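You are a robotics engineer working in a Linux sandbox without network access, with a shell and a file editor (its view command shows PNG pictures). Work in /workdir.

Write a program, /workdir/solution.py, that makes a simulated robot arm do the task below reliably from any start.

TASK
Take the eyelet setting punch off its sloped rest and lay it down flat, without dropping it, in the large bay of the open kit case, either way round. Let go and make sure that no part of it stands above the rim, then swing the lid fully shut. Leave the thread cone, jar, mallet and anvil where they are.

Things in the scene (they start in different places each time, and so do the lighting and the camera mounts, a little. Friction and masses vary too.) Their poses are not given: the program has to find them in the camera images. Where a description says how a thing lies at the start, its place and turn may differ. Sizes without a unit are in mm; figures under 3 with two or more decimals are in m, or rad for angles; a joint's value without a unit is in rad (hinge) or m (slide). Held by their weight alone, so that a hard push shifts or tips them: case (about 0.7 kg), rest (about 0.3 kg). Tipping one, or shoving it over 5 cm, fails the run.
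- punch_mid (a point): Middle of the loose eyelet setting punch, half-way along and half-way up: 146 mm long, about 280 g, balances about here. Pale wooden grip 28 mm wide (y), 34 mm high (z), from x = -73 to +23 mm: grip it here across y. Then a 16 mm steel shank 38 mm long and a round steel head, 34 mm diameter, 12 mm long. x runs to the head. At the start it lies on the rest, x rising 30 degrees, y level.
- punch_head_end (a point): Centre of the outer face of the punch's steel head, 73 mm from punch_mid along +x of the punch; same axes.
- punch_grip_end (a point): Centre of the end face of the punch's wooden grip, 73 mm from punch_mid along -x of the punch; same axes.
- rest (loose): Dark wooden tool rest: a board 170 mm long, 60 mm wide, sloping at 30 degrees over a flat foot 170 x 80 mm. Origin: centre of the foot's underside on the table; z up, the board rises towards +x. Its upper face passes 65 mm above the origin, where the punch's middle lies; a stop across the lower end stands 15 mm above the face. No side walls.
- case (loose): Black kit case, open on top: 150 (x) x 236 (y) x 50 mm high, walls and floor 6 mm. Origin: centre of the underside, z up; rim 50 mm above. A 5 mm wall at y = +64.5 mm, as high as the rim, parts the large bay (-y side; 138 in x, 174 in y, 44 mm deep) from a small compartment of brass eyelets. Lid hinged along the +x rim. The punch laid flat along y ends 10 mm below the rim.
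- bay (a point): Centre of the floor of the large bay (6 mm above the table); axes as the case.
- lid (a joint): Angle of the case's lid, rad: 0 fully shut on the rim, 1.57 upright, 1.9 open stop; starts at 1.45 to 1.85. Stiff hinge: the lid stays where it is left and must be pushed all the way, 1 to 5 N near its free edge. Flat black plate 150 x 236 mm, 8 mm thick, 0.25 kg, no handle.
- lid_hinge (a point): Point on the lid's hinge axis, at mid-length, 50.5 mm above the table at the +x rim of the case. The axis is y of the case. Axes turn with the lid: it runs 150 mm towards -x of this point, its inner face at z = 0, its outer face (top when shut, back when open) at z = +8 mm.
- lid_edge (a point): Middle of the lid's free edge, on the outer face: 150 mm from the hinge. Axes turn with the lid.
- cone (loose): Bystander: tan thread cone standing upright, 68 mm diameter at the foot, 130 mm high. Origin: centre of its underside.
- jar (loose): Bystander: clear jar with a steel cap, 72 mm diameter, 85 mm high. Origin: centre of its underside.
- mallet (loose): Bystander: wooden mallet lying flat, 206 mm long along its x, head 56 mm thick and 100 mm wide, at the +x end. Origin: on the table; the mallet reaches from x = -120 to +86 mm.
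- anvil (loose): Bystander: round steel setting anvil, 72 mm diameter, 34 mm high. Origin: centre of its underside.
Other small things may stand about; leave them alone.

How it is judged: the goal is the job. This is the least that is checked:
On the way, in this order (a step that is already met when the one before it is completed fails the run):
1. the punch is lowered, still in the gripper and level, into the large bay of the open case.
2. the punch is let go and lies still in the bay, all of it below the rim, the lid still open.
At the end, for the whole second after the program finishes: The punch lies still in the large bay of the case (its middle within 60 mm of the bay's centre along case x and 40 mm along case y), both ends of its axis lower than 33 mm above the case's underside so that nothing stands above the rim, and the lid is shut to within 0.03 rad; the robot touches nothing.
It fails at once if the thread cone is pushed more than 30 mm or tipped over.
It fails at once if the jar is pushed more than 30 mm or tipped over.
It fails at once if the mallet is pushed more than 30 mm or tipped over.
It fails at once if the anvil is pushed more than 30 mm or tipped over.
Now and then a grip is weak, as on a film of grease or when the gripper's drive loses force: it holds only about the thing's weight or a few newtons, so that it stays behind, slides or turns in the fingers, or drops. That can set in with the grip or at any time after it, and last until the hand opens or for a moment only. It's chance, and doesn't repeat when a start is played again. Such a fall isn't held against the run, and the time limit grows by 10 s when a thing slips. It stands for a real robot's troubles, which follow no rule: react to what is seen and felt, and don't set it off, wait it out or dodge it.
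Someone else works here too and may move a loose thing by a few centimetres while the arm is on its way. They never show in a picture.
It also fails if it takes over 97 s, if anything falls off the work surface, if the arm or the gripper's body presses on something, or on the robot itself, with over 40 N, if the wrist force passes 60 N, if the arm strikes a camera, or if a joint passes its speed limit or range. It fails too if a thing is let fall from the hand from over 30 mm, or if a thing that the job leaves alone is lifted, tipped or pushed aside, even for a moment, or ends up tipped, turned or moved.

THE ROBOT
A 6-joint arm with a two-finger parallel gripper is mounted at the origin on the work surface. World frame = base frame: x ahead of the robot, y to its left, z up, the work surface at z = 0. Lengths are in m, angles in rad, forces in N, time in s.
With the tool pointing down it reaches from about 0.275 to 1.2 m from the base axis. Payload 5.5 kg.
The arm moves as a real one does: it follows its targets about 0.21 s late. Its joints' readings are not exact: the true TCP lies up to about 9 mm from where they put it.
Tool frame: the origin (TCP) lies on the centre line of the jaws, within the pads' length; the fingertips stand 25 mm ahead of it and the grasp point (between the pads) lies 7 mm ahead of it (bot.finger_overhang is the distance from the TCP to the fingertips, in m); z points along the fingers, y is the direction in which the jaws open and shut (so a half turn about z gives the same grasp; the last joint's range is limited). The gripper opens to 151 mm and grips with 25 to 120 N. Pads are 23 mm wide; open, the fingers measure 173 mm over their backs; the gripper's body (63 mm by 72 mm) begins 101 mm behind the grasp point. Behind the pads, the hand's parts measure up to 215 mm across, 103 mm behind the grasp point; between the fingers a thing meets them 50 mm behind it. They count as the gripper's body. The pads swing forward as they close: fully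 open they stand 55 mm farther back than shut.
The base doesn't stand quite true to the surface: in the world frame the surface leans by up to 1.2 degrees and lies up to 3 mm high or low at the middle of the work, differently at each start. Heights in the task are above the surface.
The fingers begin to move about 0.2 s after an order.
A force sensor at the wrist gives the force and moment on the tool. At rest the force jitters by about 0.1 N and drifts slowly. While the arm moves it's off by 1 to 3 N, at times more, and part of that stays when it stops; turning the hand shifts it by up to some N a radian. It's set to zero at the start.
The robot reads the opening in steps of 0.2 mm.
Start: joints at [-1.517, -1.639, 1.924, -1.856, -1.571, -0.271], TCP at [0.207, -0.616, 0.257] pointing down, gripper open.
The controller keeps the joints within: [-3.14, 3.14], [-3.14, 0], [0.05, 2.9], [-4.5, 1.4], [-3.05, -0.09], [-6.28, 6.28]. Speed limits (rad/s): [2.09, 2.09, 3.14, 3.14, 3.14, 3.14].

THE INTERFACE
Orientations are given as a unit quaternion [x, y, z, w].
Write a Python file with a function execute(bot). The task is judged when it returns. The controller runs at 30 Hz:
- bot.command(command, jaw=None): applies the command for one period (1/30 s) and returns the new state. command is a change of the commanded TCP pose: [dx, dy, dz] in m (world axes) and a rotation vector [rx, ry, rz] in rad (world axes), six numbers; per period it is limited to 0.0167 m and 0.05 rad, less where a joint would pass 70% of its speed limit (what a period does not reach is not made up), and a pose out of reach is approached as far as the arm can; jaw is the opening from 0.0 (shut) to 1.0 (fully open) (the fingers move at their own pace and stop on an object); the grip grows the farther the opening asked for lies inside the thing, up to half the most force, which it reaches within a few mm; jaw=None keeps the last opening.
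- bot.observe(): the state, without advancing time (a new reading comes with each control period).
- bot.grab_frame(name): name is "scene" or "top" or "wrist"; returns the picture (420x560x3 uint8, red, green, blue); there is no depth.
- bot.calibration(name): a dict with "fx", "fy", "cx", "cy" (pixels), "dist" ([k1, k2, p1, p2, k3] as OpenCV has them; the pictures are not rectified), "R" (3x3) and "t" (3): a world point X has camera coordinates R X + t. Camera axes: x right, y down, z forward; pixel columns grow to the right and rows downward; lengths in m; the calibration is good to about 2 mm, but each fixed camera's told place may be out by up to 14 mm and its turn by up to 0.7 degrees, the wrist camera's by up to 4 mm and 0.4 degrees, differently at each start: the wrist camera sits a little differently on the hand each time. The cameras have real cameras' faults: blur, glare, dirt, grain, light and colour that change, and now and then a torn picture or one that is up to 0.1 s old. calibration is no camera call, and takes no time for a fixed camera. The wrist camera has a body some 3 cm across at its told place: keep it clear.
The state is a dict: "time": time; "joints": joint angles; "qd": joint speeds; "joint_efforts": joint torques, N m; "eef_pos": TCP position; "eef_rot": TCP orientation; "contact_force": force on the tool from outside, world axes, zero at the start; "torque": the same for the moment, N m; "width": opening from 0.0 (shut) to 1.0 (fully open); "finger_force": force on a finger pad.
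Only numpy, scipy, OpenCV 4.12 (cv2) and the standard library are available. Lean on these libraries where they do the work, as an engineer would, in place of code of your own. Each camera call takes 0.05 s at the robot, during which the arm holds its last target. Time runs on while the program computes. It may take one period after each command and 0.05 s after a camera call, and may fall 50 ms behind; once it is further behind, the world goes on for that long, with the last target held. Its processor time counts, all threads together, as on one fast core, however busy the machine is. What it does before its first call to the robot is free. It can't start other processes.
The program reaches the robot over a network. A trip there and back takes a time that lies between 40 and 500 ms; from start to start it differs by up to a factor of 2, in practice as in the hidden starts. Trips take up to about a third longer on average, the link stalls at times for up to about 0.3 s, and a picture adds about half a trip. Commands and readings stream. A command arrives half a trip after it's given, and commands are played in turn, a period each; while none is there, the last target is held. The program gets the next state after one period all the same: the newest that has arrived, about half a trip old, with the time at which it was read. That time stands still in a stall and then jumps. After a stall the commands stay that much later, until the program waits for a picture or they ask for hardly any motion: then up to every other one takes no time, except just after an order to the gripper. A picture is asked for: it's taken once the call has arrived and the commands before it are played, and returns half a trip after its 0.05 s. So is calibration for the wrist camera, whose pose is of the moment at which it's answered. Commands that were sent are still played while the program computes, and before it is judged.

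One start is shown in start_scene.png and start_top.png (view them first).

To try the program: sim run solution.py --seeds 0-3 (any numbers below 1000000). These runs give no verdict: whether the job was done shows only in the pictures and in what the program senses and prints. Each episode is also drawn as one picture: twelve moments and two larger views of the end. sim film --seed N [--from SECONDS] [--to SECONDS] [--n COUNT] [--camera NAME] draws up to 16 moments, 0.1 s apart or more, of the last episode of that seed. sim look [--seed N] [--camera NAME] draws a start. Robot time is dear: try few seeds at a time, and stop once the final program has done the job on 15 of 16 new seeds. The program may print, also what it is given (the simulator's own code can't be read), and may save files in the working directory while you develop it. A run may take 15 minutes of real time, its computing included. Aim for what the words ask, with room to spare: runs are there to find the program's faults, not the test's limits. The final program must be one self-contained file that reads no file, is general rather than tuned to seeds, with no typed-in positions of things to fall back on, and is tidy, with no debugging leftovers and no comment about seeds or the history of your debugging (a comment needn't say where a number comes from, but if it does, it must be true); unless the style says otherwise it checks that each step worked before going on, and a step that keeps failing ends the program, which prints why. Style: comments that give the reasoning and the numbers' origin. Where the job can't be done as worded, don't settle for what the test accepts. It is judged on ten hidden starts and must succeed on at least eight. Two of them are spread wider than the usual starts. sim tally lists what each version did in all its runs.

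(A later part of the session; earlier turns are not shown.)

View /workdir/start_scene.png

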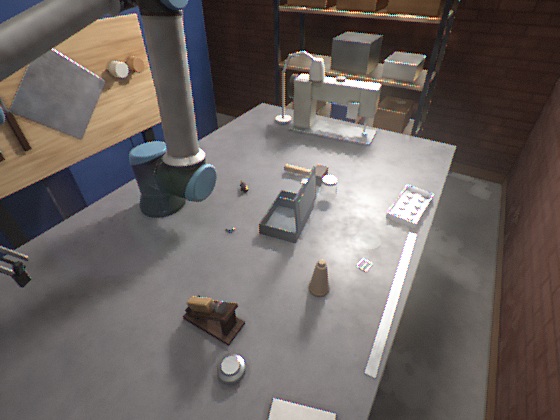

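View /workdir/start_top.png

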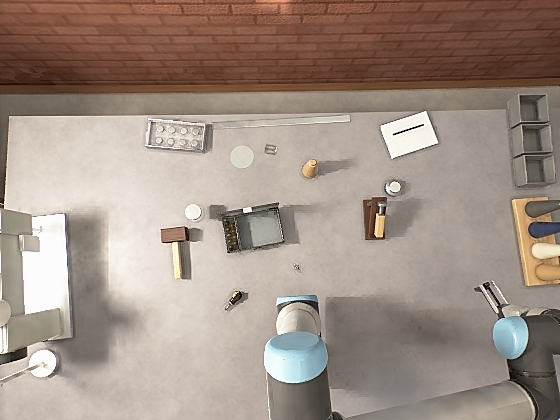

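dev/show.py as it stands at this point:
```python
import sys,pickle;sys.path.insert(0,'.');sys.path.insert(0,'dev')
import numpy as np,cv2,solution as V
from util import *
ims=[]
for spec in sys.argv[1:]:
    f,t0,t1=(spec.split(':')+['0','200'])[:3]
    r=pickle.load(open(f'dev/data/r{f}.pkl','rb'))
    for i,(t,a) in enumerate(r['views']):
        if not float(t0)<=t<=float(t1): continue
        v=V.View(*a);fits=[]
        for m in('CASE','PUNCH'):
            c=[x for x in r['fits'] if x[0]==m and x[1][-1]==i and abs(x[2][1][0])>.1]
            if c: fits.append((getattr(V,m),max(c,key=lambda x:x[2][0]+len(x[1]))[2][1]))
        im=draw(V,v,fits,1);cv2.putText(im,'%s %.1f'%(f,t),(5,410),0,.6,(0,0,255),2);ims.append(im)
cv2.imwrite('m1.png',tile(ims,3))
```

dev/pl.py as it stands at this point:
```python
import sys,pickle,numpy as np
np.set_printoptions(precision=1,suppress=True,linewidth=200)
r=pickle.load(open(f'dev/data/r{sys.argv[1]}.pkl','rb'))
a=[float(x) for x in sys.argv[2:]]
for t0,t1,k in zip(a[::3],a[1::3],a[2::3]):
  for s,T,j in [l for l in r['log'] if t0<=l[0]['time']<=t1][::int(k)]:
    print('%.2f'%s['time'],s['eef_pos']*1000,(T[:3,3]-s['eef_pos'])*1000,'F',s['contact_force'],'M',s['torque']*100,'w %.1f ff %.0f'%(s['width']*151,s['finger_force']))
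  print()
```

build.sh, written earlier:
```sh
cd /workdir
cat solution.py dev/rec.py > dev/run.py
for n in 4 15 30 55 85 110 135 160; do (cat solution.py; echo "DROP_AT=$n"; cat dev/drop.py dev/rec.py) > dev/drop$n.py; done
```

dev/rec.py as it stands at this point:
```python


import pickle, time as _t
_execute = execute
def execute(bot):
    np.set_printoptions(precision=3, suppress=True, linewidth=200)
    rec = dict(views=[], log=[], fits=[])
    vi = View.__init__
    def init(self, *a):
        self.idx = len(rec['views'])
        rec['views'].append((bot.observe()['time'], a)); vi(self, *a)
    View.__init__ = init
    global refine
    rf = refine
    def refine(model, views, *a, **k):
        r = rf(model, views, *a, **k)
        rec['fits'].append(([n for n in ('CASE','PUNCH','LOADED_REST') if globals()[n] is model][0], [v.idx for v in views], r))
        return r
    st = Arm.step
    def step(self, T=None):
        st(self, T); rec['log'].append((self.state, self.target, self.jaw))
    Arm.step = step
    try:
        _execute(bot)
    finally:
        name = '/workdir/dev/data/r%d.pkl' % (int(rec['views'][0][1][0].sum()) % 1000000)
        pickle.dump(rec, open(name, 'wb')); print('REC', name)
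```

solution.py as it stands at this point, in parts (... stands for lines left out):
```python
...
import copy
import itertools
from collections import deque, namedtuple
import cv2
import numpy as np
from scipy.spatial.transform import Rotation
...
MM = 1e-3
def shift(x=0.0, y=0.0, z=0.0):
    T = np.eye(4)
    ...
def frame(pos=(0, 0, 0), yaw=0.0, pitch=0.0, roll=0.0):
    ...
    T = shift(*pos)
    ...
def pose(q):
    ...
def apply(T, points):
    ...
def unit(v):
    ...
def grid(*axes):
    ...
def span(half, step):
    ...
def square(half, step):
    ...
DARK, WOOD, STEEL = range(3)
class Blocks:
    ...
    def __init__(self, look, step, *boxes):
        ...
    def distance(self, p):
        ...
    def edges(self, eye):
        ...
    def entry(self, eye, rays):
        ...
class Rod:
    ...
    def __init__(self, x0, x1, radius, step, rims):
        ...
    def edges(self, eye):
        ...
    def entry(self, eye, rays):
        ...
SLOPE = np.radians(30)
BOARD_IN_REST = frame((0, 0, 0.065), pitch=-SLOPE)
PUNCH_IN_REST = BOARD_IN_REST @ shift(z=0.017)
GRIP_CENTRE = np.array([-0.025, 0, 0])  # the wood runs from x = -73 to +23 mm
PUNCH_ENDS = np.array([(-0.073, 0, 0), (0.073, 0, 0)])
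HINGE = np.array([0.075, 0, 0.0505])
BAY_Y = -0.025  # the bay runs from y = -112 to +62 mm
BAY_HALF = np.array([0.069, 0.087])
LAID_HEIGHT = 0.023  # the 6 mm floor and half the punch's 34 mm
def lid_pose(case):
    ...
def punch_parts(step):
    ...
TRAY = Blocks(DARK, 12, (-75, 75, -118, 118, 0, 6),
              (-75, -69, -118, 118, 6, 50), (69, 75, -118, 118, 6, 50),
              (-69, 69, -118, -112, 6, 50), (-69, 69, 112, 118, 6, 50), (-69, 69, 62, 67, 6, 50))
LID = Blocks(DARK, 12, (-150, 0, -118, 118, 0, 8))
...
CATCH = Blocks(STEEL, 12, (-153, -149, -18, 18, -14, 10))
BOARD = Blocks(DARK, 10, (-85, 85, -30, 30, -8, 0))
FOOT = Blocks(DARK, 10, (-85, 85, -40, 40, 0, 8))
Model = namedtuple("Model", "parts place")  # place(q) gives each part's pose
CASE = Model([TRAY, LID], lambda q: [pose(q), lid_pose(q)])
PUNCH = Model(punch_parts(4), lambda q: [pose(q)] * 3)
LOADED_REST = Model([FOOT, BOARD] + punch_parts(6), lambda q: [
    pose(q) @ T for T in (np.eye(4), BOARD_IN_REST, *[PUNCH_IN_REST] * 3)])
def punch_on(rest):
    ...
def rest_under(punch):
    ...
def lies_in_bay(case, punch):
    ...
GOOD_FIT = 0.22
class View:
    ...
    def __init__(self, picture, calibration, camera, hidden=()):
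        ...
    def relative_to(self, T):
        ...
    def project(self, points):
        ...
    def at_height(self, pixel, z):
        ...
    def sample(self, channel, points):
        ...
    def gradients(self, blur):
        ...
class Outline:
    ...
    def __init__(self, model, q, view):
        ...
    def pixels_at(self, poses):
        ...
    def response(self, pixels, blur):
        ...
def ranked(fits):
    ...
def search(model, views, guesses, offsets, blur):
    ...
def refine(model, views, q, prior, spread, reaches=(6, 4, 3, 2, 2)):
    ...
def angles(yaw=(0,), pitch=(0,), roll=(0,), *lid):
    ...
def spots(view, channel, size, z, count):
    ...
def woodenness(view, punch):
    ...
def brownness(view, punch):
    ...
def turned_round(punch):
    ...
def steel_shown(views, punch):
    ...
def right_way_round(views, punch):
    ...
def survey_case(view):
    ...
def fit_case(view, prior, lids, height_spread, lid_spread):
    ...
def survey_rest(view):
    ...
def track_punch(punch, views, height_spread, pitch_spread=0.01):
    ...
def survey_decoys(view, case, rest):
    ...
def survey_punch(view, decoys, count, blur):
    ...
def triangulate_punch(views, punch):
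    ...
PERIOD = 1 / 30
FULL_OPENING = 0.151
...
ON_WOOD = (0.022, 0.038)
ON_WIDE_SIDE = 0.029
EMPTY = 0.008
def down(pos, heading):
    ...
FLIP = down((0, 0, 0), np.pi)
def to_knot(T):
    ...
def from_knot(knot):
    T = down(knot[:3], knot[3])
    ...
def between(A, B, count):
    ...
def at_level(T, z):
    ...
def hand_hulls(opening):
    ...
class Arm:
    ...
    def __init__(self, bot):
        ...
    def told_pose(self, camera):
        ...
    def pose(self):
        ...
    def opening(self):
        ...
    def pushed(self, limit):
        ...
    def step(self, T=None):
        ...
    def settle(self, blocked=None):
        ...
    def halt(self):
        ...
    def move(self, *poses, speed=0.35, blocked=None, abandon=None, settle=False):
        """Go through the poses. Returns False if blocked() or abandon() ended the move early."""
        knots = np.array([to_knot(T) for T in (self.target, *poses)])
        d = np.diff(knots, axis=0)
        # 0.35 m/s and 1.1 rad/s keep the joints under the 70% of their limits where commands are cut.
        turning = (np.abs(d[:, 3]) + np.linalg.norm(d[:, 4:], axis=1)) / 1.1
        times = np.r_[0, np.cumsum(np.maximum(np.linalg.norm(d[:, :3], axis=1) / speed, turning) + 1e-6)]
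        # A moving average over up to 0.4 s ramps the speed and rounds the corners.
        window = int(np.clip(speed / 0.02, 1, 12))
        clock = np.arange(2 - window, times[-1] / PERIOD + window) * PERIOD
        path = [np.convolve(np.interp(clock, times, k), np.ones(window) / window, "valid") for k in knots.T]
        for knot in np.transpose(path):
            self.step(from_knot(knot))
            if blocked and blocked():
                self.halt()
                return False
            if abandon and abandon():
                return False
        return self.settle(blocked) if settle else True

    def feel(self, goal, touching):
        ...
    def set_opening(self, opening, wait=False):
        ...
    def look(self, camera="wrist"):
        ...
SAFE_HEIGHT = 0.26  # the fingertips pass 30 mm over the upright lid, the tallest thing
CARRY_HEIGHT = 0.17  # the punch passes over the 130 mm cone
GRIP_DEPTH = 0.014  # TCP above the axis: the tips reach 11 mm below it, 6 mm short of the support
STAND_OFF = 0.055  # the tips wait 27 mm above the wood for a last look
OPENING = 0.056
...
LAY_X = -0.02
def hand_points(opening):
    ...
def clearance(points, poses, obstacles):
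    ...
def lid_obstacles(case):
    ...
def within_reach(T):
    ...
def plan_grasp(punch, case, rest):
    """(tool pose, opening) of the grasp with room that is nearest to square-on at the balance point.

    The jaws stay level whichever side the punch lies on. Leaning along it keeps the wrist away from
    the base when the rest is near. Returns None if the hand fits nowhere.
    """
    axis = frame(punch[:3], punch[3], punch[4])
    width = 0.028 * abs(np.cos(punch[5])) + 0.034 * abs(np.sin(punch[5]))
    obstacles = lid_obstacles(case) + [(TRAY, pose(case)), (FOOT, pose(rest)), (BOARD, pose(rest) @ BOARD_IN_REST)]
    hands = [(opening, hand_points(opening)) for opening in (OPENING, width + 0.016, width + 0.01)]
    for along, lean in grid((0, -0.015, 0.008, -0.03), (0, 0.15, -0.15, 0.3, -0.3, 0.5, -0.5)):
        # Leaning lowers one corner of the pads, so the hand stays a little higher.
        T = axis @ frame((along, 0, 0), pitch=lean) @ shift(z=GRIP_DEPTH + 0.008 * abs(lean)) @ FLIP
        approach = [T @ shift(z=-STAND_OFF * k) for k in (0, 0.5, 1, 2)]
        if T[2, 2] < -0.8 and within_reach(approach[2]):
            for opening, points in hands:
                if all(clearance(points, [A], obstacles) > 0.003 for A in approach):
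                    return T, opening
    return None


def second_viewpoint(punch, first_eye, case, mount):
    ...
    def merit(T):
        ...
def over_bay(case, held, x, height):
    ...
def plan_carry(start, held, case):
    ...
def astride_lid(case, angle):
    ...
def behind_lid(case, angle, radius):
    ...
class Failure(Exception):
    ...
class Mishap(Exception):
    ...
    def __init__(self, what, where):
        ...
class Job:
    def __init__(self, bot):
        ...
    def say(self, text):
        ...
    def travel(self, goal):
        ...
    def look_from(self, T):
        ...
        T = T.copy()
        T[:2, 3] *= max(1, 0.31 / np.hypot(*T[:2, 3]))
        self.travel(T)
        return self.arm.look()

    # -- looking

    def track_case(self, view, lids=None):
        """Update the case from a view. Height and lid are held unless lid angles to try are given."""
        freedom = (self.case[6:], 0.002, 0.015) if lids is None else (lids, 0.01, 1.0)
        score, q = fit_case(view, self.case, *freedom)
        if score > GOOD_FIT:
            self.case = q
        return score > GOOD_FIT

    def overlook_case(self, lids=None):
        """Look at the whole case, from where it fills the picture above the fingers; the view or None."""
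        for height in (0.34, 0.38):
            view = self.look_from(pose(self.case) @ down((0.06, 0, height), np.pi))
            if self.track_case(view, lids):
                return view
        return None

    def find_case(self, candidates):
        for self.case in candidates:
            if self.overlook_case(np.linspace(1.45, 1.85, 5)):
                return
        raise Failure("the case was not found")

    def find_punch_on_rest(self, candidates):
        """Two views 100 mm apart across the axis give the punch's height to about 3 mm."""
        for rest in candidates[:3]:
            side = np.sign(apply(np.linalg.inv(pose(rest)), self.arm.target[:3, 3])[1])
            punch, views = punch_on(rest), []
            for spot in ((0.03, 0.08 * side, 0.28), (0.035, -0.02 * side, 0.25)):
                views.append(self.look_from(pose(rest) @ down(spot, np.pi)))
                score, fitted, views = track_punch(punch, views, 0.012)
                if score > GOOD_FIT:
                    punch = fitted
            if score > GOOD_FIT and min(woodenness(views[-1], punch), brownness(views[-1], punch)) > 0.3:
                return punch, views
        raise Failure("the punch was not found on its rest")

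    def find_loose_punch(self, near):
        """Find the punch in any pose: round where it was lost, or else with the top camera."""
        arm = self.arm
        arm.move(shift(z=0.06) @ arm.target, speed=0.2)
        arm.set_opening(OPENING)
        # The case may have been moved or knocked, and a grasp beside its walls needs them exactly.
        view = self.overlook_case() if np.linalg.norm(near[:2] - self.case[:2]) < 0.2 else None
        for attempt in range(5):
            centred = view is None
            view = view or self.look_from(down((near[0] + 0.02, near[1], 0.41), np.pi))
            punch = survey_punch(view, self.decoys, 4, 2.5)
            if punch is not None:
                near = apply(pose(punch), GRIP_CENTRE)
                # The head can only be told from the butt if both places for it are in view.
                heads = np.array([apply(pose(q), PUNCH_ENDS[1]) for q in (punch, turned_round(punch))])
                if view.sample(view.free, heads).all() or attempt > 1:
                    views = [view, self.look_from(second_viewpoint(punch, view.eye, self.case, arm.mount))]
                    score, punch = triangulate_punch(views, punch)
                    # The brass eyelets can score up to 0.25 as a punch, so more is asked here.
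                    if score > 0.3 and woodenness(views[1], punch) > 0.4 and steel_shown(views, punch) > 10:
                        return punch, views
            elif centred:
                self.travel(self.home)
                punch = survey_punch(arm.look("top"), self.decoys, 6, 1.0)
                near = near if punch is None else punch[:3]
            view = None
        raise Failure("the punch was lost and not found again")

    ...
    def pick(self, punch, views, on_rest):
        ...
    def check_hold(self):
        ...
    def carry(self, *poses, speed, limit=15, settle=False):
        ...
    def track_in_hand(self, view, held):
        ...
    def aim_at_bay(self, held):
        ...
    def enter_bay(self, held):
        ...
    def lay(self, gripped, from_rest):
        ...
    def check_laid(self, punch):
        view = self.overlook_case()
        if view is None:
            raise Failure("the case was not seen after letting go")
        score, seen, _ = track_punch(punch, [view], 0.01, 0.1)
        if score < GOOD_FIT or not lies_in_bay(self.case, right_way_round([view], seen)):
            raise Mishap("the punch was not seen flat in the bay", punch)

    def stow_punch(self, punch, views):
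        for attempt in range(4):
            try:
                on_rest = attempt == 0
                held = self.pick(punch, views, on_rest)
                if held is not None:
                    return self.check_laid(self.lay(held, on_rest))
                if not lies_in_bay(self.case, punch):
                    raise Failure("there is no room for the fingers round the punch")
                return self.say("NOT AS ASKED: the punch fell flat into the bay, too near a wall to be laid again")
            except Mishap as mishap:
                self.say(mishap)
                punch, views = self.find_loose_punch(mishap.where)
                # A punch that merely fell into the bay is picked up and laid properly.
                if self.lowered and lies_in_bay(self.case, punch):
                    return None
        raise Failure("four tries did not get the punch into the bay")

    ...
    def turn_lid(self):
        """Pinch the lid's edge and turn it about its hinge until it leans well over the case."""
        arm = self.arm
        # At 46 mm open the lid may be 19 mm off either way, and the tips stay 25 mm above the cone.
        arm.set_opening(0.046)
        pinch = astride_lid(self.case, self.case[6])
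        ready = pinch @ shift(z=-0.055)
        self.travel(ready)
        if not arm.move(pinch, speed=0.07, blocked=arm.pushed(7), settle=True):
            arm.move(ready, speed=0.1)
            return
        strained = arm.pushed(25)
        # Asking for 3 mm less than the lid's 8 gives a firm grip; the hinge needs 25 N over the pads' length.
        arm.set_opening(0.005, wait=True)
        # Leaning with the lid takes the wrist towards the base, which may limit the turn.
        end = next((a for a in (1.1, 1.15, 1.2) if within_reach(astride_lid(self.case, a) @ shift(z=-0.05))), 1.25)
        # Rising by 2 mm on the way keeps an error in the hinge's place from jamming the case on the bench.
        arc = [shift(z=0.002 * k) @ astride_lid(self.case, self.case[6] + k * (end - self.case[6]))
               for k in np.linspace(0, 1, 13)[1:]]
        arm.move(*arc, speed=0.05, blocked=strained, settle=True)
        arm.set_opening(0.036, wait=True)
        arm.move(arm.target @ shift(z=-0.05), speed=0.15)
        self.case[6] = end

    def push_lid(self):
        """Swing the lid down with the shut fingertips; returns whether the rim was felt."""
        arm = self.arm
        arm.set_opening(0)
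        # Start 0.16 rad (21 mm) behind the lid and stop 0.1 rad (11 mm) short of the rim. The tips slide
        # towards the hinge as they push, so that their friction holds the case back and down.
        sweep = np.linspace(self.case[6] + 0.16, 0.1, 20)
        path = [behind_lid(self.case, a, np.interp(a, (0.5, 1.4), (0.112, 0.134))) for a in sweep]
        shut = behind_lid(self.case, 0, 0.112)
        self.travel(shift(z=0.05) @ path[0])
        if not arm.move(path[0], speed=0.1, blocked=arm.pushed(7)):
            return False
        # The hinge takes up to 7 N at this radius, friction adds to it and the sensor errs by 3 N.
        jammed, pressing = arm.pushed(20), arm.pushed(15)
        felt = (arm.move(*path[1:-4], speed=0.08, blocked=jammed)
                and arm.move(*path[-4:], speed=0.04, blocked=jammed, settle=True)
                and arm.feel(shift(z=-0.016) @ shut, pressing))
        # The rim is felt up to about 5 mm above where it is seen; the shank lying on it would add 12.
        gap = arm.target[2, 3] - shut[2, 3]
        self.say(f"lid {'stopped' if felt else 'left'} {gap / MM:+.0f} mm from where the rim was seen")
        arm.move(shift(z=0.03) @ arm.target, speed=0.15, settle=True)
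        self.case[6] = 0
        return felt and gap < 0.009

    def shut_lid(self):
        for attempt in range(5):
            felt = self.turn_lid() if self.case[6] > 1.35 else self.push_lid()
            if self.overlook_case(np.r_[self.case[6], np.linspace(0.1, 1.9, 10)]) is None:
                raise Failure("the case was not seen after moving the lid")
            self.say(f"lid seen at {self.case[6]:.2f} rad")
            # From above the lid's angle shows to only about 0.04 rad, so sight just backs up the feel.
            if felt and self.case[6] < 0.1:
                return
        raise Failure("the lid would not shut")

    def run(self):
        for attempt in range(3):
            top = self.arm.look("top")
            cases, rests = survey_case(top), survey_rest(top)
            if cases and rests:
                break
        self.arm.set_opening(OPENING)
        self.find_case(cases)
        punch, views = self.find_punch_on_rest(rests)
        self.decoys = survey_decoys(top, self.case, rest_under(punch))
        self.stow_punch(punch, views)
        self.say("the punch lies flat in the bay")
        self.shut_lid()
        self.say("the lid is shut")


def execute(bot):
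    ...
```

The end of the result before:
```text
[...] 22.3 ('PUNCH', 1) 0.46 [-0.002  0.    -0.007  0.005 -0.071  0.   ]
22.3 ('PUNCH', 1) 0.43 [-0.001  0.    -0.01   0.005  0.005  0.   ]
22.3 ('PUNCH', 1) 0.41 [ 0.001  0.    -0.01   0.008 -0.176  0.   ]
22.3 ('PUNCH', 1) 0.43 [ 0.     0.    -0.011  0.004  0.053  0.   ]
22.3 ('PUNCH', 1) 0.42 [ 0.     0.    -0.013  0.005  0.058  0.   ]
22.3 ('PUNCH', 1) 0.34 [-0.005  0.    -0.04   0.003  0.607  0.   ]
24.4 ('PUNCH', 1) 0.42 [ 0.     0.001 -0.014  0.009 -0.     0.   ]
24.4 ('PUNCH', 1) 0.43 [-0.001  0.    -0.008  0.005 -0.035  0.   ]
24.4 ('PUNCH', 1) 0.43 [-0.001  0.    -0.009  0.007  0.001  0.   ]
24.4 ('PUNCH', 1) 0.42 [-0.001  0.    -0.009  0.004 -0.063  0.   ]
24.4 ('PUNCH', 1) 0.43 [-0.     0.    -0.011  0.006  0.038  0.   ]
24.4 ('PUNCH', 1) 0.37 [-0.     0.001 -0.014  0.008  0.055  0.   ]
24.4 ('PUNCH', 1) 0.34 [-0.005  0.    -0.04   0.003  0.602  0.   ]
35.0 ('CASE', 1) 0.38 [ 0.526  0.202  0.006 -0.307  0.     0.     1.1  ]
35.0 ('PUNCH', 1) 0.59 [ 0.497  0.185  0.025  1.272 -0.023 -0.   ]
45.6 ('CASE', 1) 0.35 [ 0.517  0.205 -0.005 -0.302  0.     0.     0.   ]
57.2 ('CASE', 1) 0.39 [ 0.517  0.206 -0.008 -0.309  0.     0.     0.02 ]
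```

```bash
cd /workdir; python3 dev/show.py 846843:34:60 238458:34:65; python3 dev/pl.py 846843 38 44 6 46 54.5 10; python3 dev/pl.py 238458 37 49 10
```

View /workdir/m1.png

View /workdir/pics/film_21_18.png

```text
38.01 [620.  124.9 223.6] [ -5.5   1.7 -28.1] F [0.5 0.2 0.3] M [-12.2 -64.4  -0. ] w 46.1 ff 0
38.21 [617.4 125.7 209.9] [ -3.2   1.  -16.1] F [0.8 0.1 0.5] M [-11.9 -64.2  -0.9] w 46.1 ff 0
38.39 [615.  126.5 198.6] [-0.9  0.3 -4.8] F [-0.   0.  -0.7] M [-12.7 -62.6  -0.1] w 46.1 ff 0
38.61 [614.2 126.7 194.4] [-0.1  0.  -0.6] F [ 0.3  0.  -0.1] M [-12.2 -64.6  -0.2] w 46.1 ff 0
38.79 [614.2 126.7 193.9] [-0.  -0.  -0.1] F [0.4 0.1 0.3] M [-12.2 -65.2   0. ] w 46.1 ff 0
39.00 [614.1 126.7 193.9] [ 0. -0. -0.] F [0.5 0.1 0.3] M [-12.6 -63.5  -0.7] w 46.1 ff 0
39.22 [614.1 126.7 193.9] [ 0. -0. -0.] F [0.4 0.2 0.2] M [-12.  -64.5  -0.3] w 17.0 ff 0
39.38 [614.2 126.8 194.3] [-0.  -0.  -0.4] F [-2.7 -0.4 10.7] M [ 34.1 231.3  37. ] w 6.3 ff 43
39.58 [614.1 126.8 194.3] [-7.   2.2  1.2] F [-2.8 -0.3 10.5] M [ 33.7 228.7  37.6] w 6.3 ff 43
39.78 [613.7 126.9 194.5] [-15.9   5.1   2.7] F [-1.7 -1.1 12. ] M [ 26.8 237.4  38.5] w 6.3 ff 43
40.00 [607.2 128.9 196.1] [-18.9   6.1   1.9] F [-2.9 -3.  15.4] M [-30.7 310.7  42.7] w 6.3 ff 44
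40.19 [598.9 131.6 197.9] [-20.1   6.4   0.3] F [-4.8 -3.4 19.4] M [-49.5 360.8  36. ] w 6.3 ff 45
40.41 [589.2 134.7 199.3] [-19.9   6.3  -1.5] F [-6.2 -2.5 23.5] M [-48.2 403.9  24.2] w 6.3 ff 46
40.61 [580.2 137.7 199.9] [ 2.2 -0.9 -0.8] F [-7.9 -1.5 28. ] M [-25.7 431.6  13.3] w 6.3 ff 48
40.81 [572.2 140.5 199.9] [14.3 -4.9 -0.4] F [-13.2  -0.8  32.2] M [-21.6 474.8   6.3] w 6.3 ff 48
40.98 [579.5 138.4 200.1] [ 7.  -2.8 -0.5] F [-2.2  2.8 12.2] M [136.8 138.2  17.6] w 6.3 ff 45
41.20 [586.1 136.1 200.1] [ 0.4 -0.5 -0.5] F [-1.2  2.8  7.5] M [132.4  88.9  12.3] w 6.3 ff 45
41.41 [586.8 135.9 200. ] [-0.2 -0.3 -0.5] F [-1.2  3.   6.5] M [128.   68.4  11.5] w 6.3 ff 45
41.62 [586.9 135.8 200.1] [-0.3 -0.2 -0.5] F [-1.1  2.6  6.3] M [116.   62.4   9.2] w 6.3 ff 45
41.81 [586.8 135.8 200. ] [-0.3 -0.2 -0.4] F [-1.2  0.6 -2.9] M [33.6 68.5  1.6] w 7.9 ff 10
42.00 [586.6 135.6 199.6] [ 0. -0. -0.] F [ 0.5  0.2 -0.2] M [6.8 2.6 0.2] w 35.6 ff 0
42.19 [586.6 135.6 199.6] [-0.   0.   2.1] F [ 0.5  0.3 -0.2] M [7.4 2.5 0.2] w 36.0 ff 0
42.40 [586.6 135.6 199.6] [-0.3  0.1 25. ] F [ 0.6  0.3 -0.3] M [ 6.6  2.1 -0.5] w 36.0 ff 0
42.59 [586.3 135.6 203. ] [-0.4  0.2 44.4] F [ 0.6  0.2 -1.1] M [ 8.2  3.3 -0.3] w 36.0 ff 0
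42.78 [586.3 135.7 221. ] [-0.4  0.6 29.6] F [ 0.7  0.5 -0.6] M [ 7.2  2.7 -0.1] w 36.0 ff 0
43.01 [586.3 135.8 243.6] [-0.7  4.2 14.3] F [0.8 0.2 0.5] M [6.1 1.8 1.1] w 36.0 ff 0
43.18 [586.  136.7 250.2] [-0.7  9.7 20.6] F [ 0.7 -0.  -0.1] M [ 4.5  2.3 -0.5] w 36.0 ff 0
43.40 [585.6 140.8 259.2] [-0.8 12.3 24.9] F [ 1.1 -0.4 -0.2] M [6.  1.1 0.3] w 36.0 ff 0
43.61 [585.2 146.9 271.8] [-0.9 12.8 25.8] F [ 0.8 -0.  -0.5] M [6.5 0.9 0.6] w 36.0 ff 0
43.80 [584.9 153.1 284.2] [-1.  13.3 26.8] F [ 1.1 -0.2 -0.6] M [6.8 2.  0.7] w 36.0 ff 0

46.02 [582.7 183.9 346. ] [-0.7  0.2 -0.7] F [ 1.7 -0.1 -0.1] M [ 7.3 -1.6  5.6] w 36.0 ff 0
46.40 [581.6 184.3 344.9] [-42.7  13.4 -43.5] F [ 2.7 -0.3  0.3] M [  3.7 -13.6   6.7] w 36.0 ff 0
46.73 [547.7 195.2 309.6] [ -49.8   15.3 -104.8] F [ 1.9 -0.3  0.9] M [ 3.9 -6.3  5.7] w 0.0 ff 0
47.05 [505.6 208.6 227.4] [ -8.2   2.1 -72.2] F [ 1.8 -0.2  0.3] M [11.2 14.3  3.9] w -0.0 ff 0
47.38 [497.8 210.6 163.3] [ -0.3   0.1 -34.8] F [ 1.7 -0.2 -0.3] M [7.2 0.1 4.6] w 0.0 ff 0
47.74 [497.6 210.7 133.9] [ -0.2  -0.  -28.7] F [ 1.9 -0.3  0.2] M [ 7.1 -1.9  4.7] w -0.0 ff 0
48.08 [497.2 210.7 107.8] [ -3.2   1.  -16.6] F [ 1.7 -0.3  0.1] M [ 6.3 -4.8  4.5] w 0.0 ff 0
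48.39 [494.7 211.6  94.1] [-0.8  0.3 -4.2] F [ 1.6 -0.3  0.2] M [ 5.4 -1.6  5.5] w 0.0 ff 0
48.74 [493.9 211.8  90.1] [-0.1  0.  -1.4] F [ 1.4 -0.4  0.2] M [ 5.7 -2.7  5.3] w 0.0 ff 0
49.07 [493.8 211.8  89.1] [-0.1  0.  -1.3] F [ 1.8 -0.6  0.2] M [ 5.7 -1.8  5.7] w 0.0 ff 0
49.40 [493.7 211.9  88. ] [-0.1  0.  -1.5] F [ 1.7 -0.4  0.2] M [ 5.9 -2.3  4.8] w -0.0 ff 0
49.73 [493.7 211.9  86.7] [-0.1  0.  -1.5] F [ 1.6 -0.4  0.2] M [ 5.9 -1.7  4.4] w 0.0 ff 0
50.05 [493.6 211.9  85.6] [-0.1  0.  -1.5] F [ 1.8 -0.3  0.1] M [ 6.4 -2.3  5.3] w 0.0 ff 0
50.40 [493.6 211.9  84.4] [-0.1  0.  -1.4] F [ 1.8 -0.   0.3] M [ 7.  -2.7  6.8] w 0.0 ff 0
50.73 [493.5 211.9  83.2] [-0.1  0.  -1.5] F [ 1.8 -0.3  0.3] M [ 4.5 -2.9  6.4] w 0.0 ff 0
51.08 [493.5 211.9  81.9] [-0.1  0.  -1.5] F [ 1.9 -0.3  0.5] M [ 4.3 -2.7  5.8] w 0.0 ff 0
51.39 [493.4 212.   80.8] [-0.1  0.  -1.5] F [ 1.8 -0.4  0.4] M [ 5.6 -2.2  5.3] w 0.0 ff 0
51.73 [493.4 212.   79.5] [-0.1  0.  -1.5] F [ 1.7 -0.3  0. ] M [ 6.9 -2.   5.2] w 0.0 ff 0
52.06 [493.3 212.   78.3] [-0.1  0.  -1.5] F [ 1.6 -0.3  0.2] M [ 5.9 -2.1  4.9] w 0.0 ff 0
52.39 [493.2 212.   77.1] [-0.1  0.  -1.5] F [ 1.5 -0.3  0.1] M [ 6.5 -2.   4.9] w 0.0 ff 0
52.70 [493.2 212.   76. ] [-0.1  0.  -1.6] F [ 1.7 -0.5  0. ] M [ 5.6 -2.9  5.5] w 0.0 ff 0
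53.06 [493.1 212.1  74.7] [-0.1  0.  -1.4] F [ 1.5 -0.5  0. ] M [ 6.  -0.5  3.8] w 0.0 ff 0
53.40 [493.1 212.1  73.5] [-0.1  0.  -1.4] F [ 1.5 -0.5 -0.1] M [ 7.1 -2.   4.6] w 0.0 ff 0
53.74 [493.  212.1  72.2] [-0.1  0.  -1.5] F [ 1.4 -0.7  0. ] M [ 5.9 -2.3  4.3] w 0.0 ff 0
54.07 [493.3 212.1  71.4] [-0.4 -0.  -1.6] F [-2.7 -1.1 12.8] M [-26.5 159.9  -1.6] w 0.0 ff 6
54.41 [493.9 212.2  71.2] [-0.4 -0.  15.1] F [-5.9 -1.4 23.1] M [-54.6 284.1  -6.4] w 0.0 ff 12

37.13 [482.6 135.3 345.2] [ 0.1 -0.1 -0.2] F [ 1.1  0.9 -0.4] M [ 6.1 -2.2  3.2] w 40.2 ff 0
37.45 [482.7 135.3 345.2] [  6.8  -4.8 -11. ] F [ 1.1  0.8 -0.3] M [ 7.2 -0.7  2.5] w 40.2 ff 0
37.78 [486.8 132.4 338.7] [ 15.1 -10.7 -24.5] F [0.8 1.1 0.4] M [ 8.6 -2.7  2.2] w 46.1 ff 0
38.13 [498.6 124.1 319.6] [ 15.7 -11.2 -25.5] F [0.4 0.5 0.6] M [  6.7 -23.    1.7] w 46.1 ff 0
38.47 [510.4 115.7 300.5] [ 16.3 -11.6 -26.5] F [-0.1  1.   0.1] M [  6.5 -38.5   0.7] w 46.1 ff 0
38.80 [522.7 106.9 280.6] [ 16.2 -11.6 -26.4] F [0.5 1.3 0.7] M [  6.1 -54.9   0.3] w 46.1 ff 0
39.12 [534.3  98.8 262. ] [ 10.4  -7.4 -16.9] F [0.3 0.8 0.1] M [  5.1 -71.3  -1.2] w 46.1 ff 0
39.45 [543.   92.5 247.6] [ -3.8  -1.1 -22.8] F [0.1 0.9 0.4] M [  5.  -87.4  -1.4] w 46.1 ff 0
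39.79 [541.4  91.4 232.7] [ -8.1   0.1 -30.5] F [0.1 0.8 0.1] M [  6.4 -83.7  -3.1] w 46.1 ff 0
40.13 [535.4  91.5 210.1] [ -4.9   0.1 -18.1] F [0.3 0.7 0.3] M [  5.9 -85.5  -2.2] w 46.1 ff 0
40.44 [531.   91.5 194.1] [-0.5 -0.  -2.1] F [-0.2  0.7 -0.1] M [  5.3 -82.8  -1.1] w 46.1 ff 0
40.79 [530.5  91.5 192. ] [-0.  -0.  -0.1] F [0.  0.6 0. ] M [  4.9 -82.9  -1.8] w 46.1 ff 0
41.14 [530.5  91.5 191.9] [-0. -0. -0.] F [ 0.1  0.5 -0.2] M [  4.7 -83.3  -1.8] w 27.7 ff 0
41.47 [530.8  91.4 192.2] [-1.   0.1  0. ] F [ 0.8 -0.6  2.2] M [-20.3 -94.3  28.2] w 6.3 ff 42
41.80 [530.2  91.4 192.2] [-16.7   0.3   4. ] F [ 3.4 -0.4 -2.5] M [ -23.7 -183.8   17.5] w 6.3 ff 42
42.12 [518.8  91.5 195.1] [-21.8   0.3   3.2] F [ 1.6 -0.6 -1.1] M [ -31.7 -119.5    8.6] w 6.3 ff 42
42.47 [503.   91.7 197.9] [-22.6   0.4   0.6] F [ 2.1 -0.7 -0.7] M [-44.  -67.8   2.9] w 6.3 ff 42
42.80 [486.7  91.8 198.9] [-22.9   0.4  -2.2] F [ 1.1 -1.5  0.8] M [-57.8 -11.2  -6.4] w 6.3 ff 42
43.13 [470.2  91.9 198. ] [-22.6   0.5  -5.1] F [-0.2 -2.2  3.4] M [-71.7  51.1 -19.2] w 6.3 ff 42
43.43 [455.7  92.  195.7] [-12.6   0.4  -4.1] F [-1.5 -2.   5.5] M [-66.7 111.3 -29.4] w 6.3 ff 43
43.78 [444.4  92.2 192.8] [-1.3  0.3 -1.2] F [-4.1 -1.4  9.7] M [-37.7 168.5 -26.9] w 6.3 ff 44
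44.13 [443.6  92.2 192.5] [-0.5  0.2 -0.9] F [-4.1 -1.1  9.3] M [-31.2 171.7 -23. ] w 6.3 ff 43
44.47 [443.6  92.2 192.5] [-0.5  0.2 -0.9] F [-4.1 -1.1  9.3] M [-29.9 170.4 -22.2] w 6.3 ff 43
44.80 [443.6  92.2 192.5] [-0.5  0.2 -0.9] F [-4.1 -1.1  9.3] M [-30.  172.  -22.5] w 6.3 ff 43
45.13 [443.6  92.2 192.5] [-0.5  0.2 -0.9] F [-4.2 -1.2  9.3] M [-30.4 172.7 -22.5] w 6.3 ff 43
45.44 [443.6  92.2 192.5] [-0. -0. -0.] F [-4.2 -1.2  9.3] M [-30.6 171.9 -23.2] w 6.3 ff 43
45.80 [443.1  92.4 191.6] [ 0.5 -0.2  0.8] F [-0.1  0.8 -0.5] M [  5.2 115.9   3.5] w 21.8 ff 0
46.12 [443.1  92.4 191.5] [-0.3 -0.2  2.9] F [-0.2  0.8 -0.4] M [  5.  114.8   3.3] w 36.0 ff 0
46.45 [442.8  92.4 192.1] [-14.8  -0.1  40.3] F [-0.2  1.  -0.3] M [  5.2 114.1   3.1] w 36.0 ff 0
46.75 [437.8  92.5 204.7] [-11.9   0.4  43.2] F [-0.1  0.9 -1.2] M [  4.9 113.5   1.9] w 36.0 ff 0
47.14 [426.   92.7 238.8] [ 6.8  6.2 33.7] F [ 0.1  0.6 -0.9] M [  4.3 120.6   1.5] w 36.0 ff 0
47.46 [428.6  95.8 261. ] [13.7 11.5 27.8] F [ 0.   0.3 -0.5] M [  3.1 108.8   1.7] w 36.0 ff 0
47.79 [437.2 103.6 280.2] [14.6 12.2 24.9] F [ 0.5  0.4 -0.5] M [ 5.2 87.1  1.3] w 36.0 ff 0
48.14 [447.2 112.4 297.3] [14.1 11.8 24. ] F [ 0.4  1.8 -0.8] M [ 5.5 64.4  2.5] w 36.0 ff 0
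48.47 [456.6 120.6 313.2] [14.3 12.  24.4] F [ 0.4  1.6 -0.3] M [ 5.8 42.6  1.9] w 36.0 ff 0
48.78 [465.6 128.6 328.6] [10.2  8.4 17.4] F [ 1.   1.  -0.7] M [ 6.  20.8  2.4] w 36.0 ff 0
```

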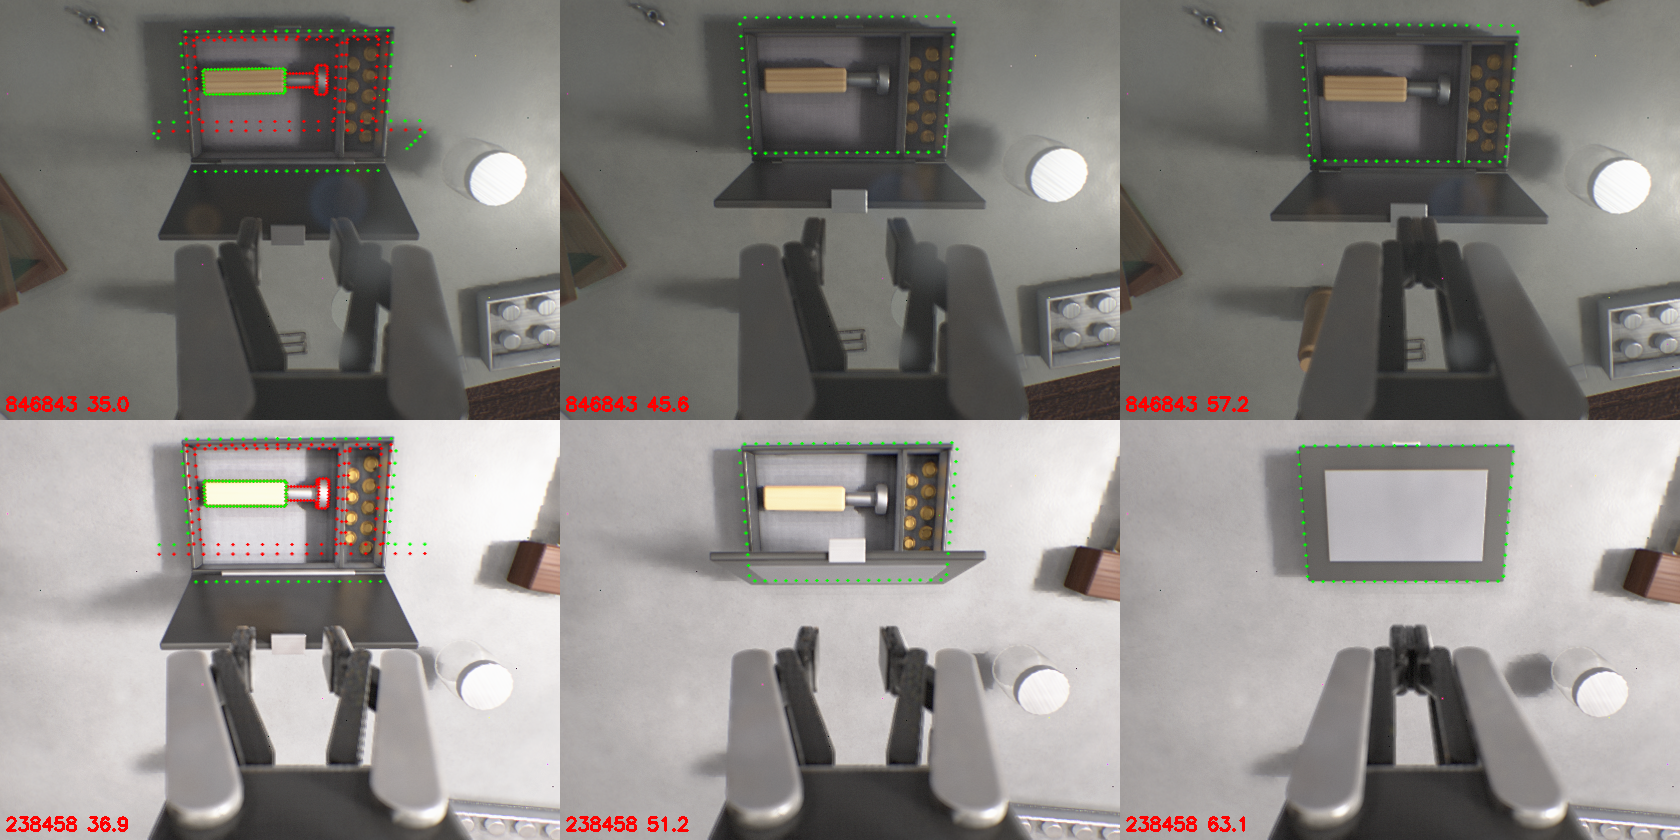

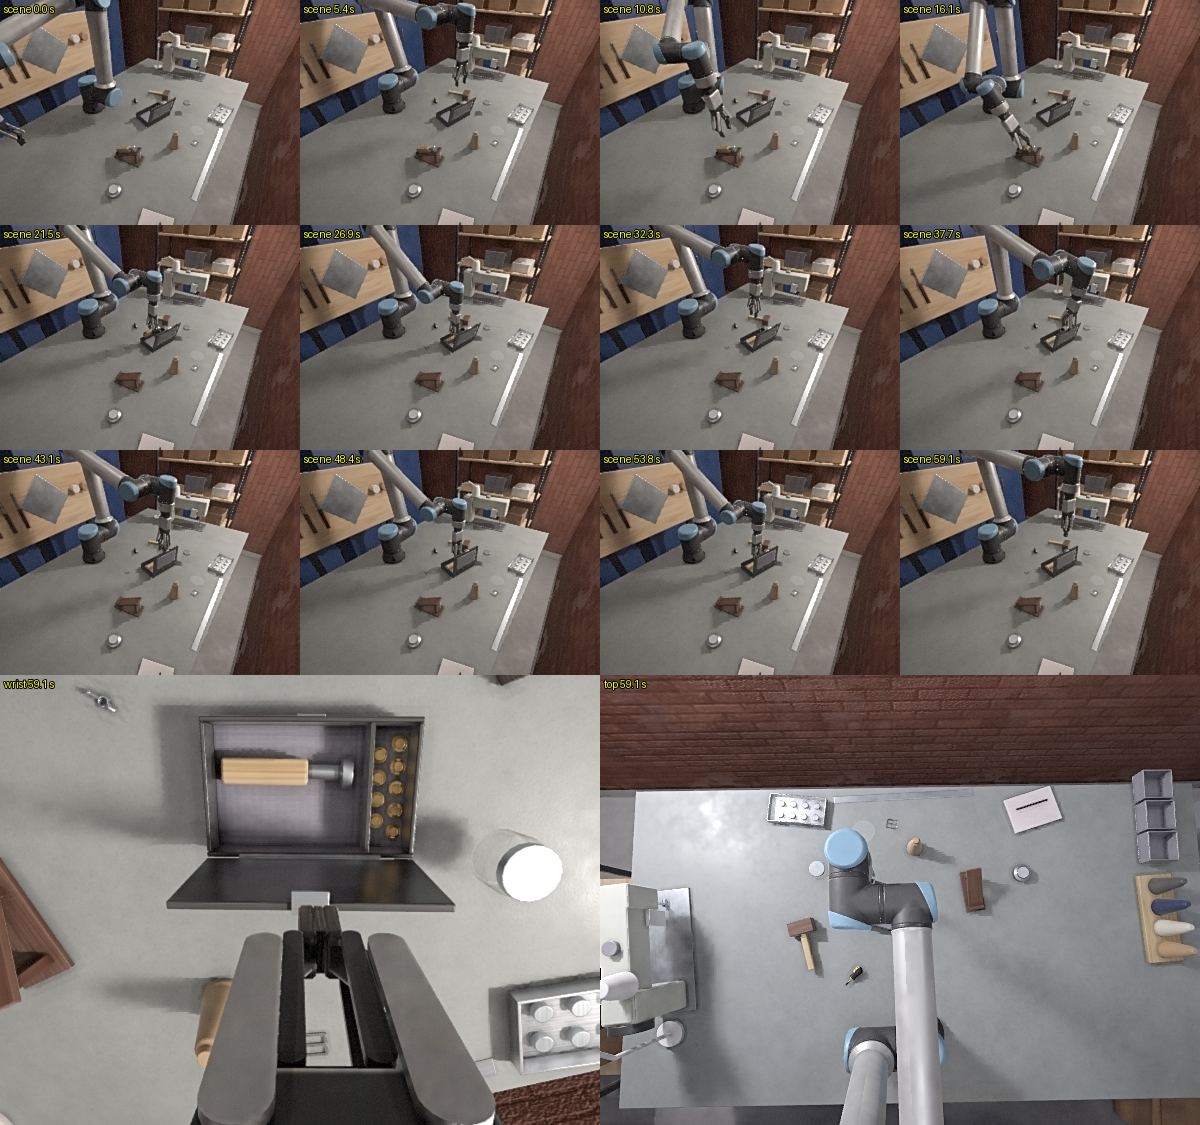

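```bash
cd /workdir; python3 - <<'E'
s=open('solution.py').read()
def rep(a,b):
    global s
    assert s.count(a)==1,a
    s=s.replace(a,b)
def cut(a,b,new):
    global s
    i=s.index(a);j=s.index(b,i);s=s[:i]+new+s[j:]
cut("        strained = arm.pushed(25)","    def push_lid",'''        free, strained = np.mean(arm.forces, axis=0)[2], arm.pushed(35)
        # Asking for 3 mm less than the lid's 8 grips with about 43 N; the hinge needs 25 over the pads' length.
        arm.set_opening(0.005, wait=True)
        # Leaning with the lid takes the wrist towards the base, which may limit the turn.
        end = next((a for a in (1.05, 1.1, 1.15) if within_reach(astride_lid(self.case, a) @ shift(z=-0.05))), 1.2)
        # An error in the hinge's place would jam the case on the bench. So the hand aims to carry 2 N of
        # the case's weight: it rises at up to 7.5 mm/s when it presses, and sinks at only 1 mm/s, because
        # the bench is stiff and the readings late. It waits 0.3 s for that to act, then turns at 0.3 rad/s.
        rise = 0.0
        for angle in np.r_[[self.case[6]] * 9, np.arange(self.case[6], end, -0.3 * PERIOD), [end] * 12]:
            rise += np.clip(0.04 * (arm.forces[-1][2] - free + 2), -0.033, 0.25) * MM
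            arm.step(shift(z=rise) @ astride_lid(self.case, angle))
            if strained():
                arm.halt()
                break
        arm.set_opening(0.036, wait=True)
        arm.move(arm.target @ shift(z=-0.05), speed=0.15)

''')
rep("        self.case[6] = 0\n","")
cut("    def shut_lid(self)","    def run(self)",'''    def shut_lid(self, punch):
        """Turn and push as needed, looking after each move. `punch` is where it was seen to lie."""
        middle = apply(np.linalg.inv(pose(self.case)) @ pose(punch), GRIP_CENTRE)
        for attempt in range(5):
            pushed = self.case[6] < 1.35
            felt = self.push_lid() if pushed else self.turn_lid()
            view = self.look_from(self.above_case(0.34))
            # A shut case is a plain rectangle, which an open one also shows: so a low lid is only
            # considered after a push, and if the wood is no longer in sight.
            wood = view.sample(view.yellow, apply(pose(self.case), middle + grid(span(0.04, 0.01), span(0.02, 0.005), [0])))
            hidden = pushed and np.percentile(wood, 75) < 0.08
            lids = np.arange(0, 1.0, 0.15) if hidden else np.arange(0.9, 1.95, 0.1)
            if not (self.track_case(view, lids) or self.overlook_case(lids)):
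                raise Failure("the case was not seen after moving the lid")
            self.say(f"lid seen at {self.case[6]:.2f} rad")
            # From above the lid's angle shows to only about 0.04 rad, so sight just backs up the feel.
            if felt and self.case[6] < 0.1:
                return
        raise Failure("the lid would not shut")

''')
cut("    def track_case(","    def find_punch_on_rest",'''    def track_case(self, view, lids=None, height_spread=0.002):
        """Update the case from a view. The lid is held unless angles to try are given."""
        lids, lid_spread = (self.case[6:], 0.015) if lids is None else (lids, 1.0)
        score, q = fit_case(view, self.case, lids, height_spread, lid_spread)
        if score > GOOD_FIT:
            self.case = q
        return score > GOOD_FIT

    def above_case(self, height):
        """From 0.34 up, the whole case fits in the picture above the fingers."""
        return pose(self.case) @ down((0.06, 0, height), np.pi)

    def overlook_case(self, lids=None, height_spread=0.002):
        """Look at the whole case, twice if need be; returns the view, or None."""
        for height in (0.34, 0.38):
            view = self.look_from(self.above_case(height))
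            if self.track_case(view, lids, height_spread):
                return view
        return None

    def find_case(self, candidates):
        for self.case in candidates:
            if self.overlook_case(np.linspace(1.45, 1.85, 5), 0.01):
                return
        raise Failure("the case was not found")

''')
rep('''            raise Mishap("the punch was not seen flat in the bay", punch)
''','''            raise Mishap("the punch was not seen flat in the bay", punch)
        return seen
''')
rep('''                return self.say("NOT AS ASKED: the punch fell flat into the bay, too near a wall to be laid again")''','''                self.say("NOT AS ASKED: the punch fell flat into the bay, too near a wall to be laid again")
                return punch''')
rep('''                    return None
        raise Failure("four''','''                    return punch
        raise Failure("four''')
rep('''    def stow_punch(self, punch, views):
''','''    def stow_punch(self, punch, views):
        """Get the punch from its rest into the bay, whatever slips on the way; returns where it lies."""
''')
rep("        self.stow_punch(punch, views)","        punch = self.stow_punch(punch, views)")
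rep("self.shut_lid()","self.shut_lid(punch)")
rep('''        # 0.35 m/s and 1.1 rad/s keep the joints under the 70% of their limits where commands are cut.
        turning = (np.abs(d[:, 3]) + np.linalg.norm(d[:, 4:], axis=1)) / 1.1''','''        # 0.35 m/s and 1.2 rad/s keep the joints under the 70% of their limits where commands are cut.
        turning = (np.abs(d[:, 3]) + 0.7 * np.linalg.norm(d[:, 4:], axis=1)) / 1.2
        turning = np.maximum(turning, np.linalg.norm(d[:, 4:], axis=1) / 0.9)''')
open('solution.py','w').write(s)
E
sed -i "s/\[v.idx for v in views\], r))/[v.idx for v in views], (r[0], r[1].copy())))/" dev/rec.py
sh dev/build.sh; sim run dev/run.py --seeds 18;  sim run dev/run.py --seeds 30-32; python3 dev/pl.py 846843 38 43 5
```

```text
seed 18: ran (59.69 s, 3.51 s of it while the program computed)
  peaks (forces smoothed over 0.04 s; joint_speed as a share of its limit): {'wrist_N': 25.46, 'joint_speed': 0.55}; upsets: ['case was moved 35 mm at 19.0 s']
  printed:
     16.3 s  punch gripped, opening 26 mm
     29.8 s  floor felt -6 mm from where it was seen
     34.8 s  the punch lies flat in the bay
     46.5 s  lid seen at 1.14 rad
     54.8 s  lid stopped +1 mm from where the rim was seen
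     57.9 s  lid seen at 0.02 rad
     57.9 s  the lid is shut
    REC /workdir/dev/data/r846843.pkl
seed 18 drawn, picture: /workdir/pics/film_23_18.png
1 run
seed 30: ran (53.18 s, 2.95 s of it while the program computed)
  peaks (forces smoothed over 0.04 s; joint_speed as a share of its limit): {'wrist_N': 22.35, 'joint_speed': 0.53}
  printed:
     14.4 s  punch gripped, opening 26 mm
     24.7 s  floor felt -1 mm from where it was seen
     29.4 s  the punch lies flat in the bay
     41.5 s  lid seen at 1.06 rad
     48.6 s  lid stopped +4 mm from where the rim was seen
     51.5 s  lid seen at -0.01 rad
     51.5 s  the lid is shut
    REC /workdir/dev/data/r810956.pkl
seed 31: ran (54.57 s, 3.12 s of it while the program computed)
  peaks (forces smoothed over 0.04 s; joint_speed as a share of its limit): {'wrist_N': 25.76, 'joint_speed': 0.48}; upsets: ['case was moved 18 mm at 17.0 s']
  printed:
     15.2 s  punch gripped, opening 26 mm
     26.6 s  floor felt -2 mm from where it was seen
     31.4 s  the punch lies flat in the bay
     42.5 s  lid seen at 1.07 rad
     49.9 s  lid stopped +1 mm from where the rim was seen
     52.9 s  lid seen at -0.04 rad
     52.9 s  the lid is shut
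    REC /workdir/dev/data/r143492.pkl
seed 32: ran (57.75 s, 3.04 s of it while the program computed)
  peaks (forces smoothed over 0.04 s; joint_speed as a share of its limit): {'wrist_N': 25.33, 'joint_speed': 0.51}
  printed:
     16.1 s  punch gripped, opening 26 mm
     27.5 s  floor felt -6 mm from where it was seen
     32.7 s  the punch lies flat in the bay
     44.3 s  lid seen at 1.07 rad
     52.9 s  lid stopped -2 mm from where the rim was seen
     56.0 s  lid seen at -0.03 rad
     56.0 s  the lid is shut
    REC /workdir/dev/data/r574378.pkl
seed 30 drawn, picture: /workdir/pics/film_26_30.png
seed 31 drawn, picture: /workdir/pics/film_26_31.png
seed 32 drawn, picture: /workdir/pics/film_26_32.png
3 run
38.02 [615.1 126.6 199.6] [-1.   0.3 -5.5] F [ 0.3  0.3 -0.4] M [-11.9 -63.6   0.2] w 46.1 ff 0
38.18 [614.2 126.9 195.2] [-0.1  0.1 -1.1] F [0.4 0.5 0.1] M [-12.7 -64.7   0.8] w 46.1 ff 0
38.34 [614.  127.  194.4] [-0.   0.  -0.2] F [0.5 0.3 0.4] M [-12.9 -64.6  -0.4] w 46.1 ff 0
38.52 [614.  127.  194.1] [ 0. -0. -0.] F [0.5 0.2 0.2] M [-13.3 -63.7  -0.5] w 46.1 ff 0
38.67 [614.  127.  194.1] [-0. -0. -0.] F [0.5 0.3 0.2] M [-12.9 -64.9   0.2] w 41.0 ff 0
38.85 [614.  127.  194.1] [ 0. -0.  0.] F [-4.2  1.7  2.5] M [30.9 73.  -0.6] w 13.1 ff 1
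39.01 [614.  127.  194.6] [-0.  -0.  -0.5] F [-2.4 -0.4 10.2] M [ 31.2 219.1  40.3] w 6.3 ff 43
39.19 [614.  127.  194.6] [ 0.  -0.   0.5] F [-2.5 -0.5 10.1] M [ 31.3 218.7  41. ] w 6.3 ff 43
39.33 [614.  127.  194.6] [ 0.  -0.   1.8] F [-2.5 -0.4  9.7] M [ 33.1 215.3  40.4] w 6.3 ff 42
39.50 [613.7 127.1 194.8] [-4.9  1.6  4. ] F [-2.6  0.1  3.1] M [ 30.7 144.3  37.9] w 6.3 ff 42
39.68 [613.4 127.1 195.6] [-11.3   3.7   4.7] F [ 0.4  0.  -4.3] M [ -0.4 -49.   14.6] w 6.3 ff 42
39.84 [610.1 128.1 197.3] [-14.6   4.8   3.6] F [ 0.3  0.  -3.9] M [ 16.  -26.9  11.7] w 6.3 ff 42
40.01 [604.4 130.  199.1] [-15.6   5.    2.1] F [ 0.6 -0.3 -3.8] M [20.1 -8.5  9.1] w 6.3 ff 42
40.19 [597.4 132.2 200.2] [-15.3   4.9   1. ] F [ 0.  -0.5 -3.5] M [18.4 -0.3  9.1] w 6.3 ff 42
40.35 [591.2 134.2 200.6] [-15.9   5.1   0.1] F [ 0.4 -0.1 -3.8] M [19.4  7.7  9.4] w 6.3 ff 42
40.51 [585.  136.2 200.7] [-16.4   5.3  -0.7] F [ 0.5 -0.6 -3.5] M [22.7 20.1  6.7] w 6.3 ff 42
40.67 [578.9 138.1 200.5] [-16.9   5.4  -1.7] F [ 0.9 -0.5 -3.4] M [24.3 34.7  4.6] w 6.3 ff 42
40.85 [572.  140.4 200.3] [-16.6   5.2  -2.3] F [-1.4 -1.2  3.8] M [ 29.7 137.3   3. ] w 6.3 ff 43
40.98 [566.9 142.1 199.9] [-18.    5.6  -2.4] F [-3.4 -0.6  8.8] M [ 44.3 193.6   4.2] w 6.3 ff 43
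41.19 [558.7 144.9 198.9] [-16.3   4.9  -2.1] F [-3.1 -0.   8.1] M [ 75.1 201.2   6.7] w 6.3 ff 43
41.34 [552.5 146.8 197.9] [-16.5   5.   -2.2] F [-0.7  0.5  0.8] M [123.3 146.7  19.2] w 6.3 ff 42
41.52 [545.  149.  196.5] [-15.2   4.8  -3.4] F [ 0.4  0.2 -3.9] M [125.3 165.6   7.2] w 6.3 ff 42
41.67 [539.2 150.9 195.5] [-15.4   4.8  -5.5] F [ 0.5  0.8 -4.3] M [159.6 208.8  14.3] w 6.3 ff 41
41.86 [532.3 153.2 193.3] [-12.4   3.8  -5.6] F [ 0.5  1.1 -4. ] M [175.8 236.1  19. ] w 6.3 ff 41
42.01 [526.7 154.9 190.7] [-6.9  2.  -3.2] F [ 0.4  0.7 -4.3] M [184.7 254.6  21.5] w 6.3 ff 41
42.17 [521.6 156.5 187.9] [-1.7  0.5 -0.5] F [-0.2  0.7 -4.2] M [178.2 255.4  13.4] w 6.3 ff 42
42.35 [519.7 157.1 187. ] [ 0.1 -0.1  0.4] F [ 0.4  0.9 -4.1] M [186.5 258.6  18.2] w 6.3 ff 42
42.51 [519.4 157.2 186.8] [ 0.4 -0.2  0.6] F [ 0.5  0.8 -4.1] M [189.9 265.9  20.1] w 6.3 ff 42
42.67 [519.8 157.  187.3] [ 0.1 -0.   0.1] F [ 1.1 -0.  -0.1] M [ 52.8 152.1   0.4] w 23.1 ff 0
42.82 [519.9 157.  187.4] [ 0. -0. -0.] F [ 0.9 -0.  -0.4] M [ 53.5 152.9   0.3] w 36.0 ff 0
```

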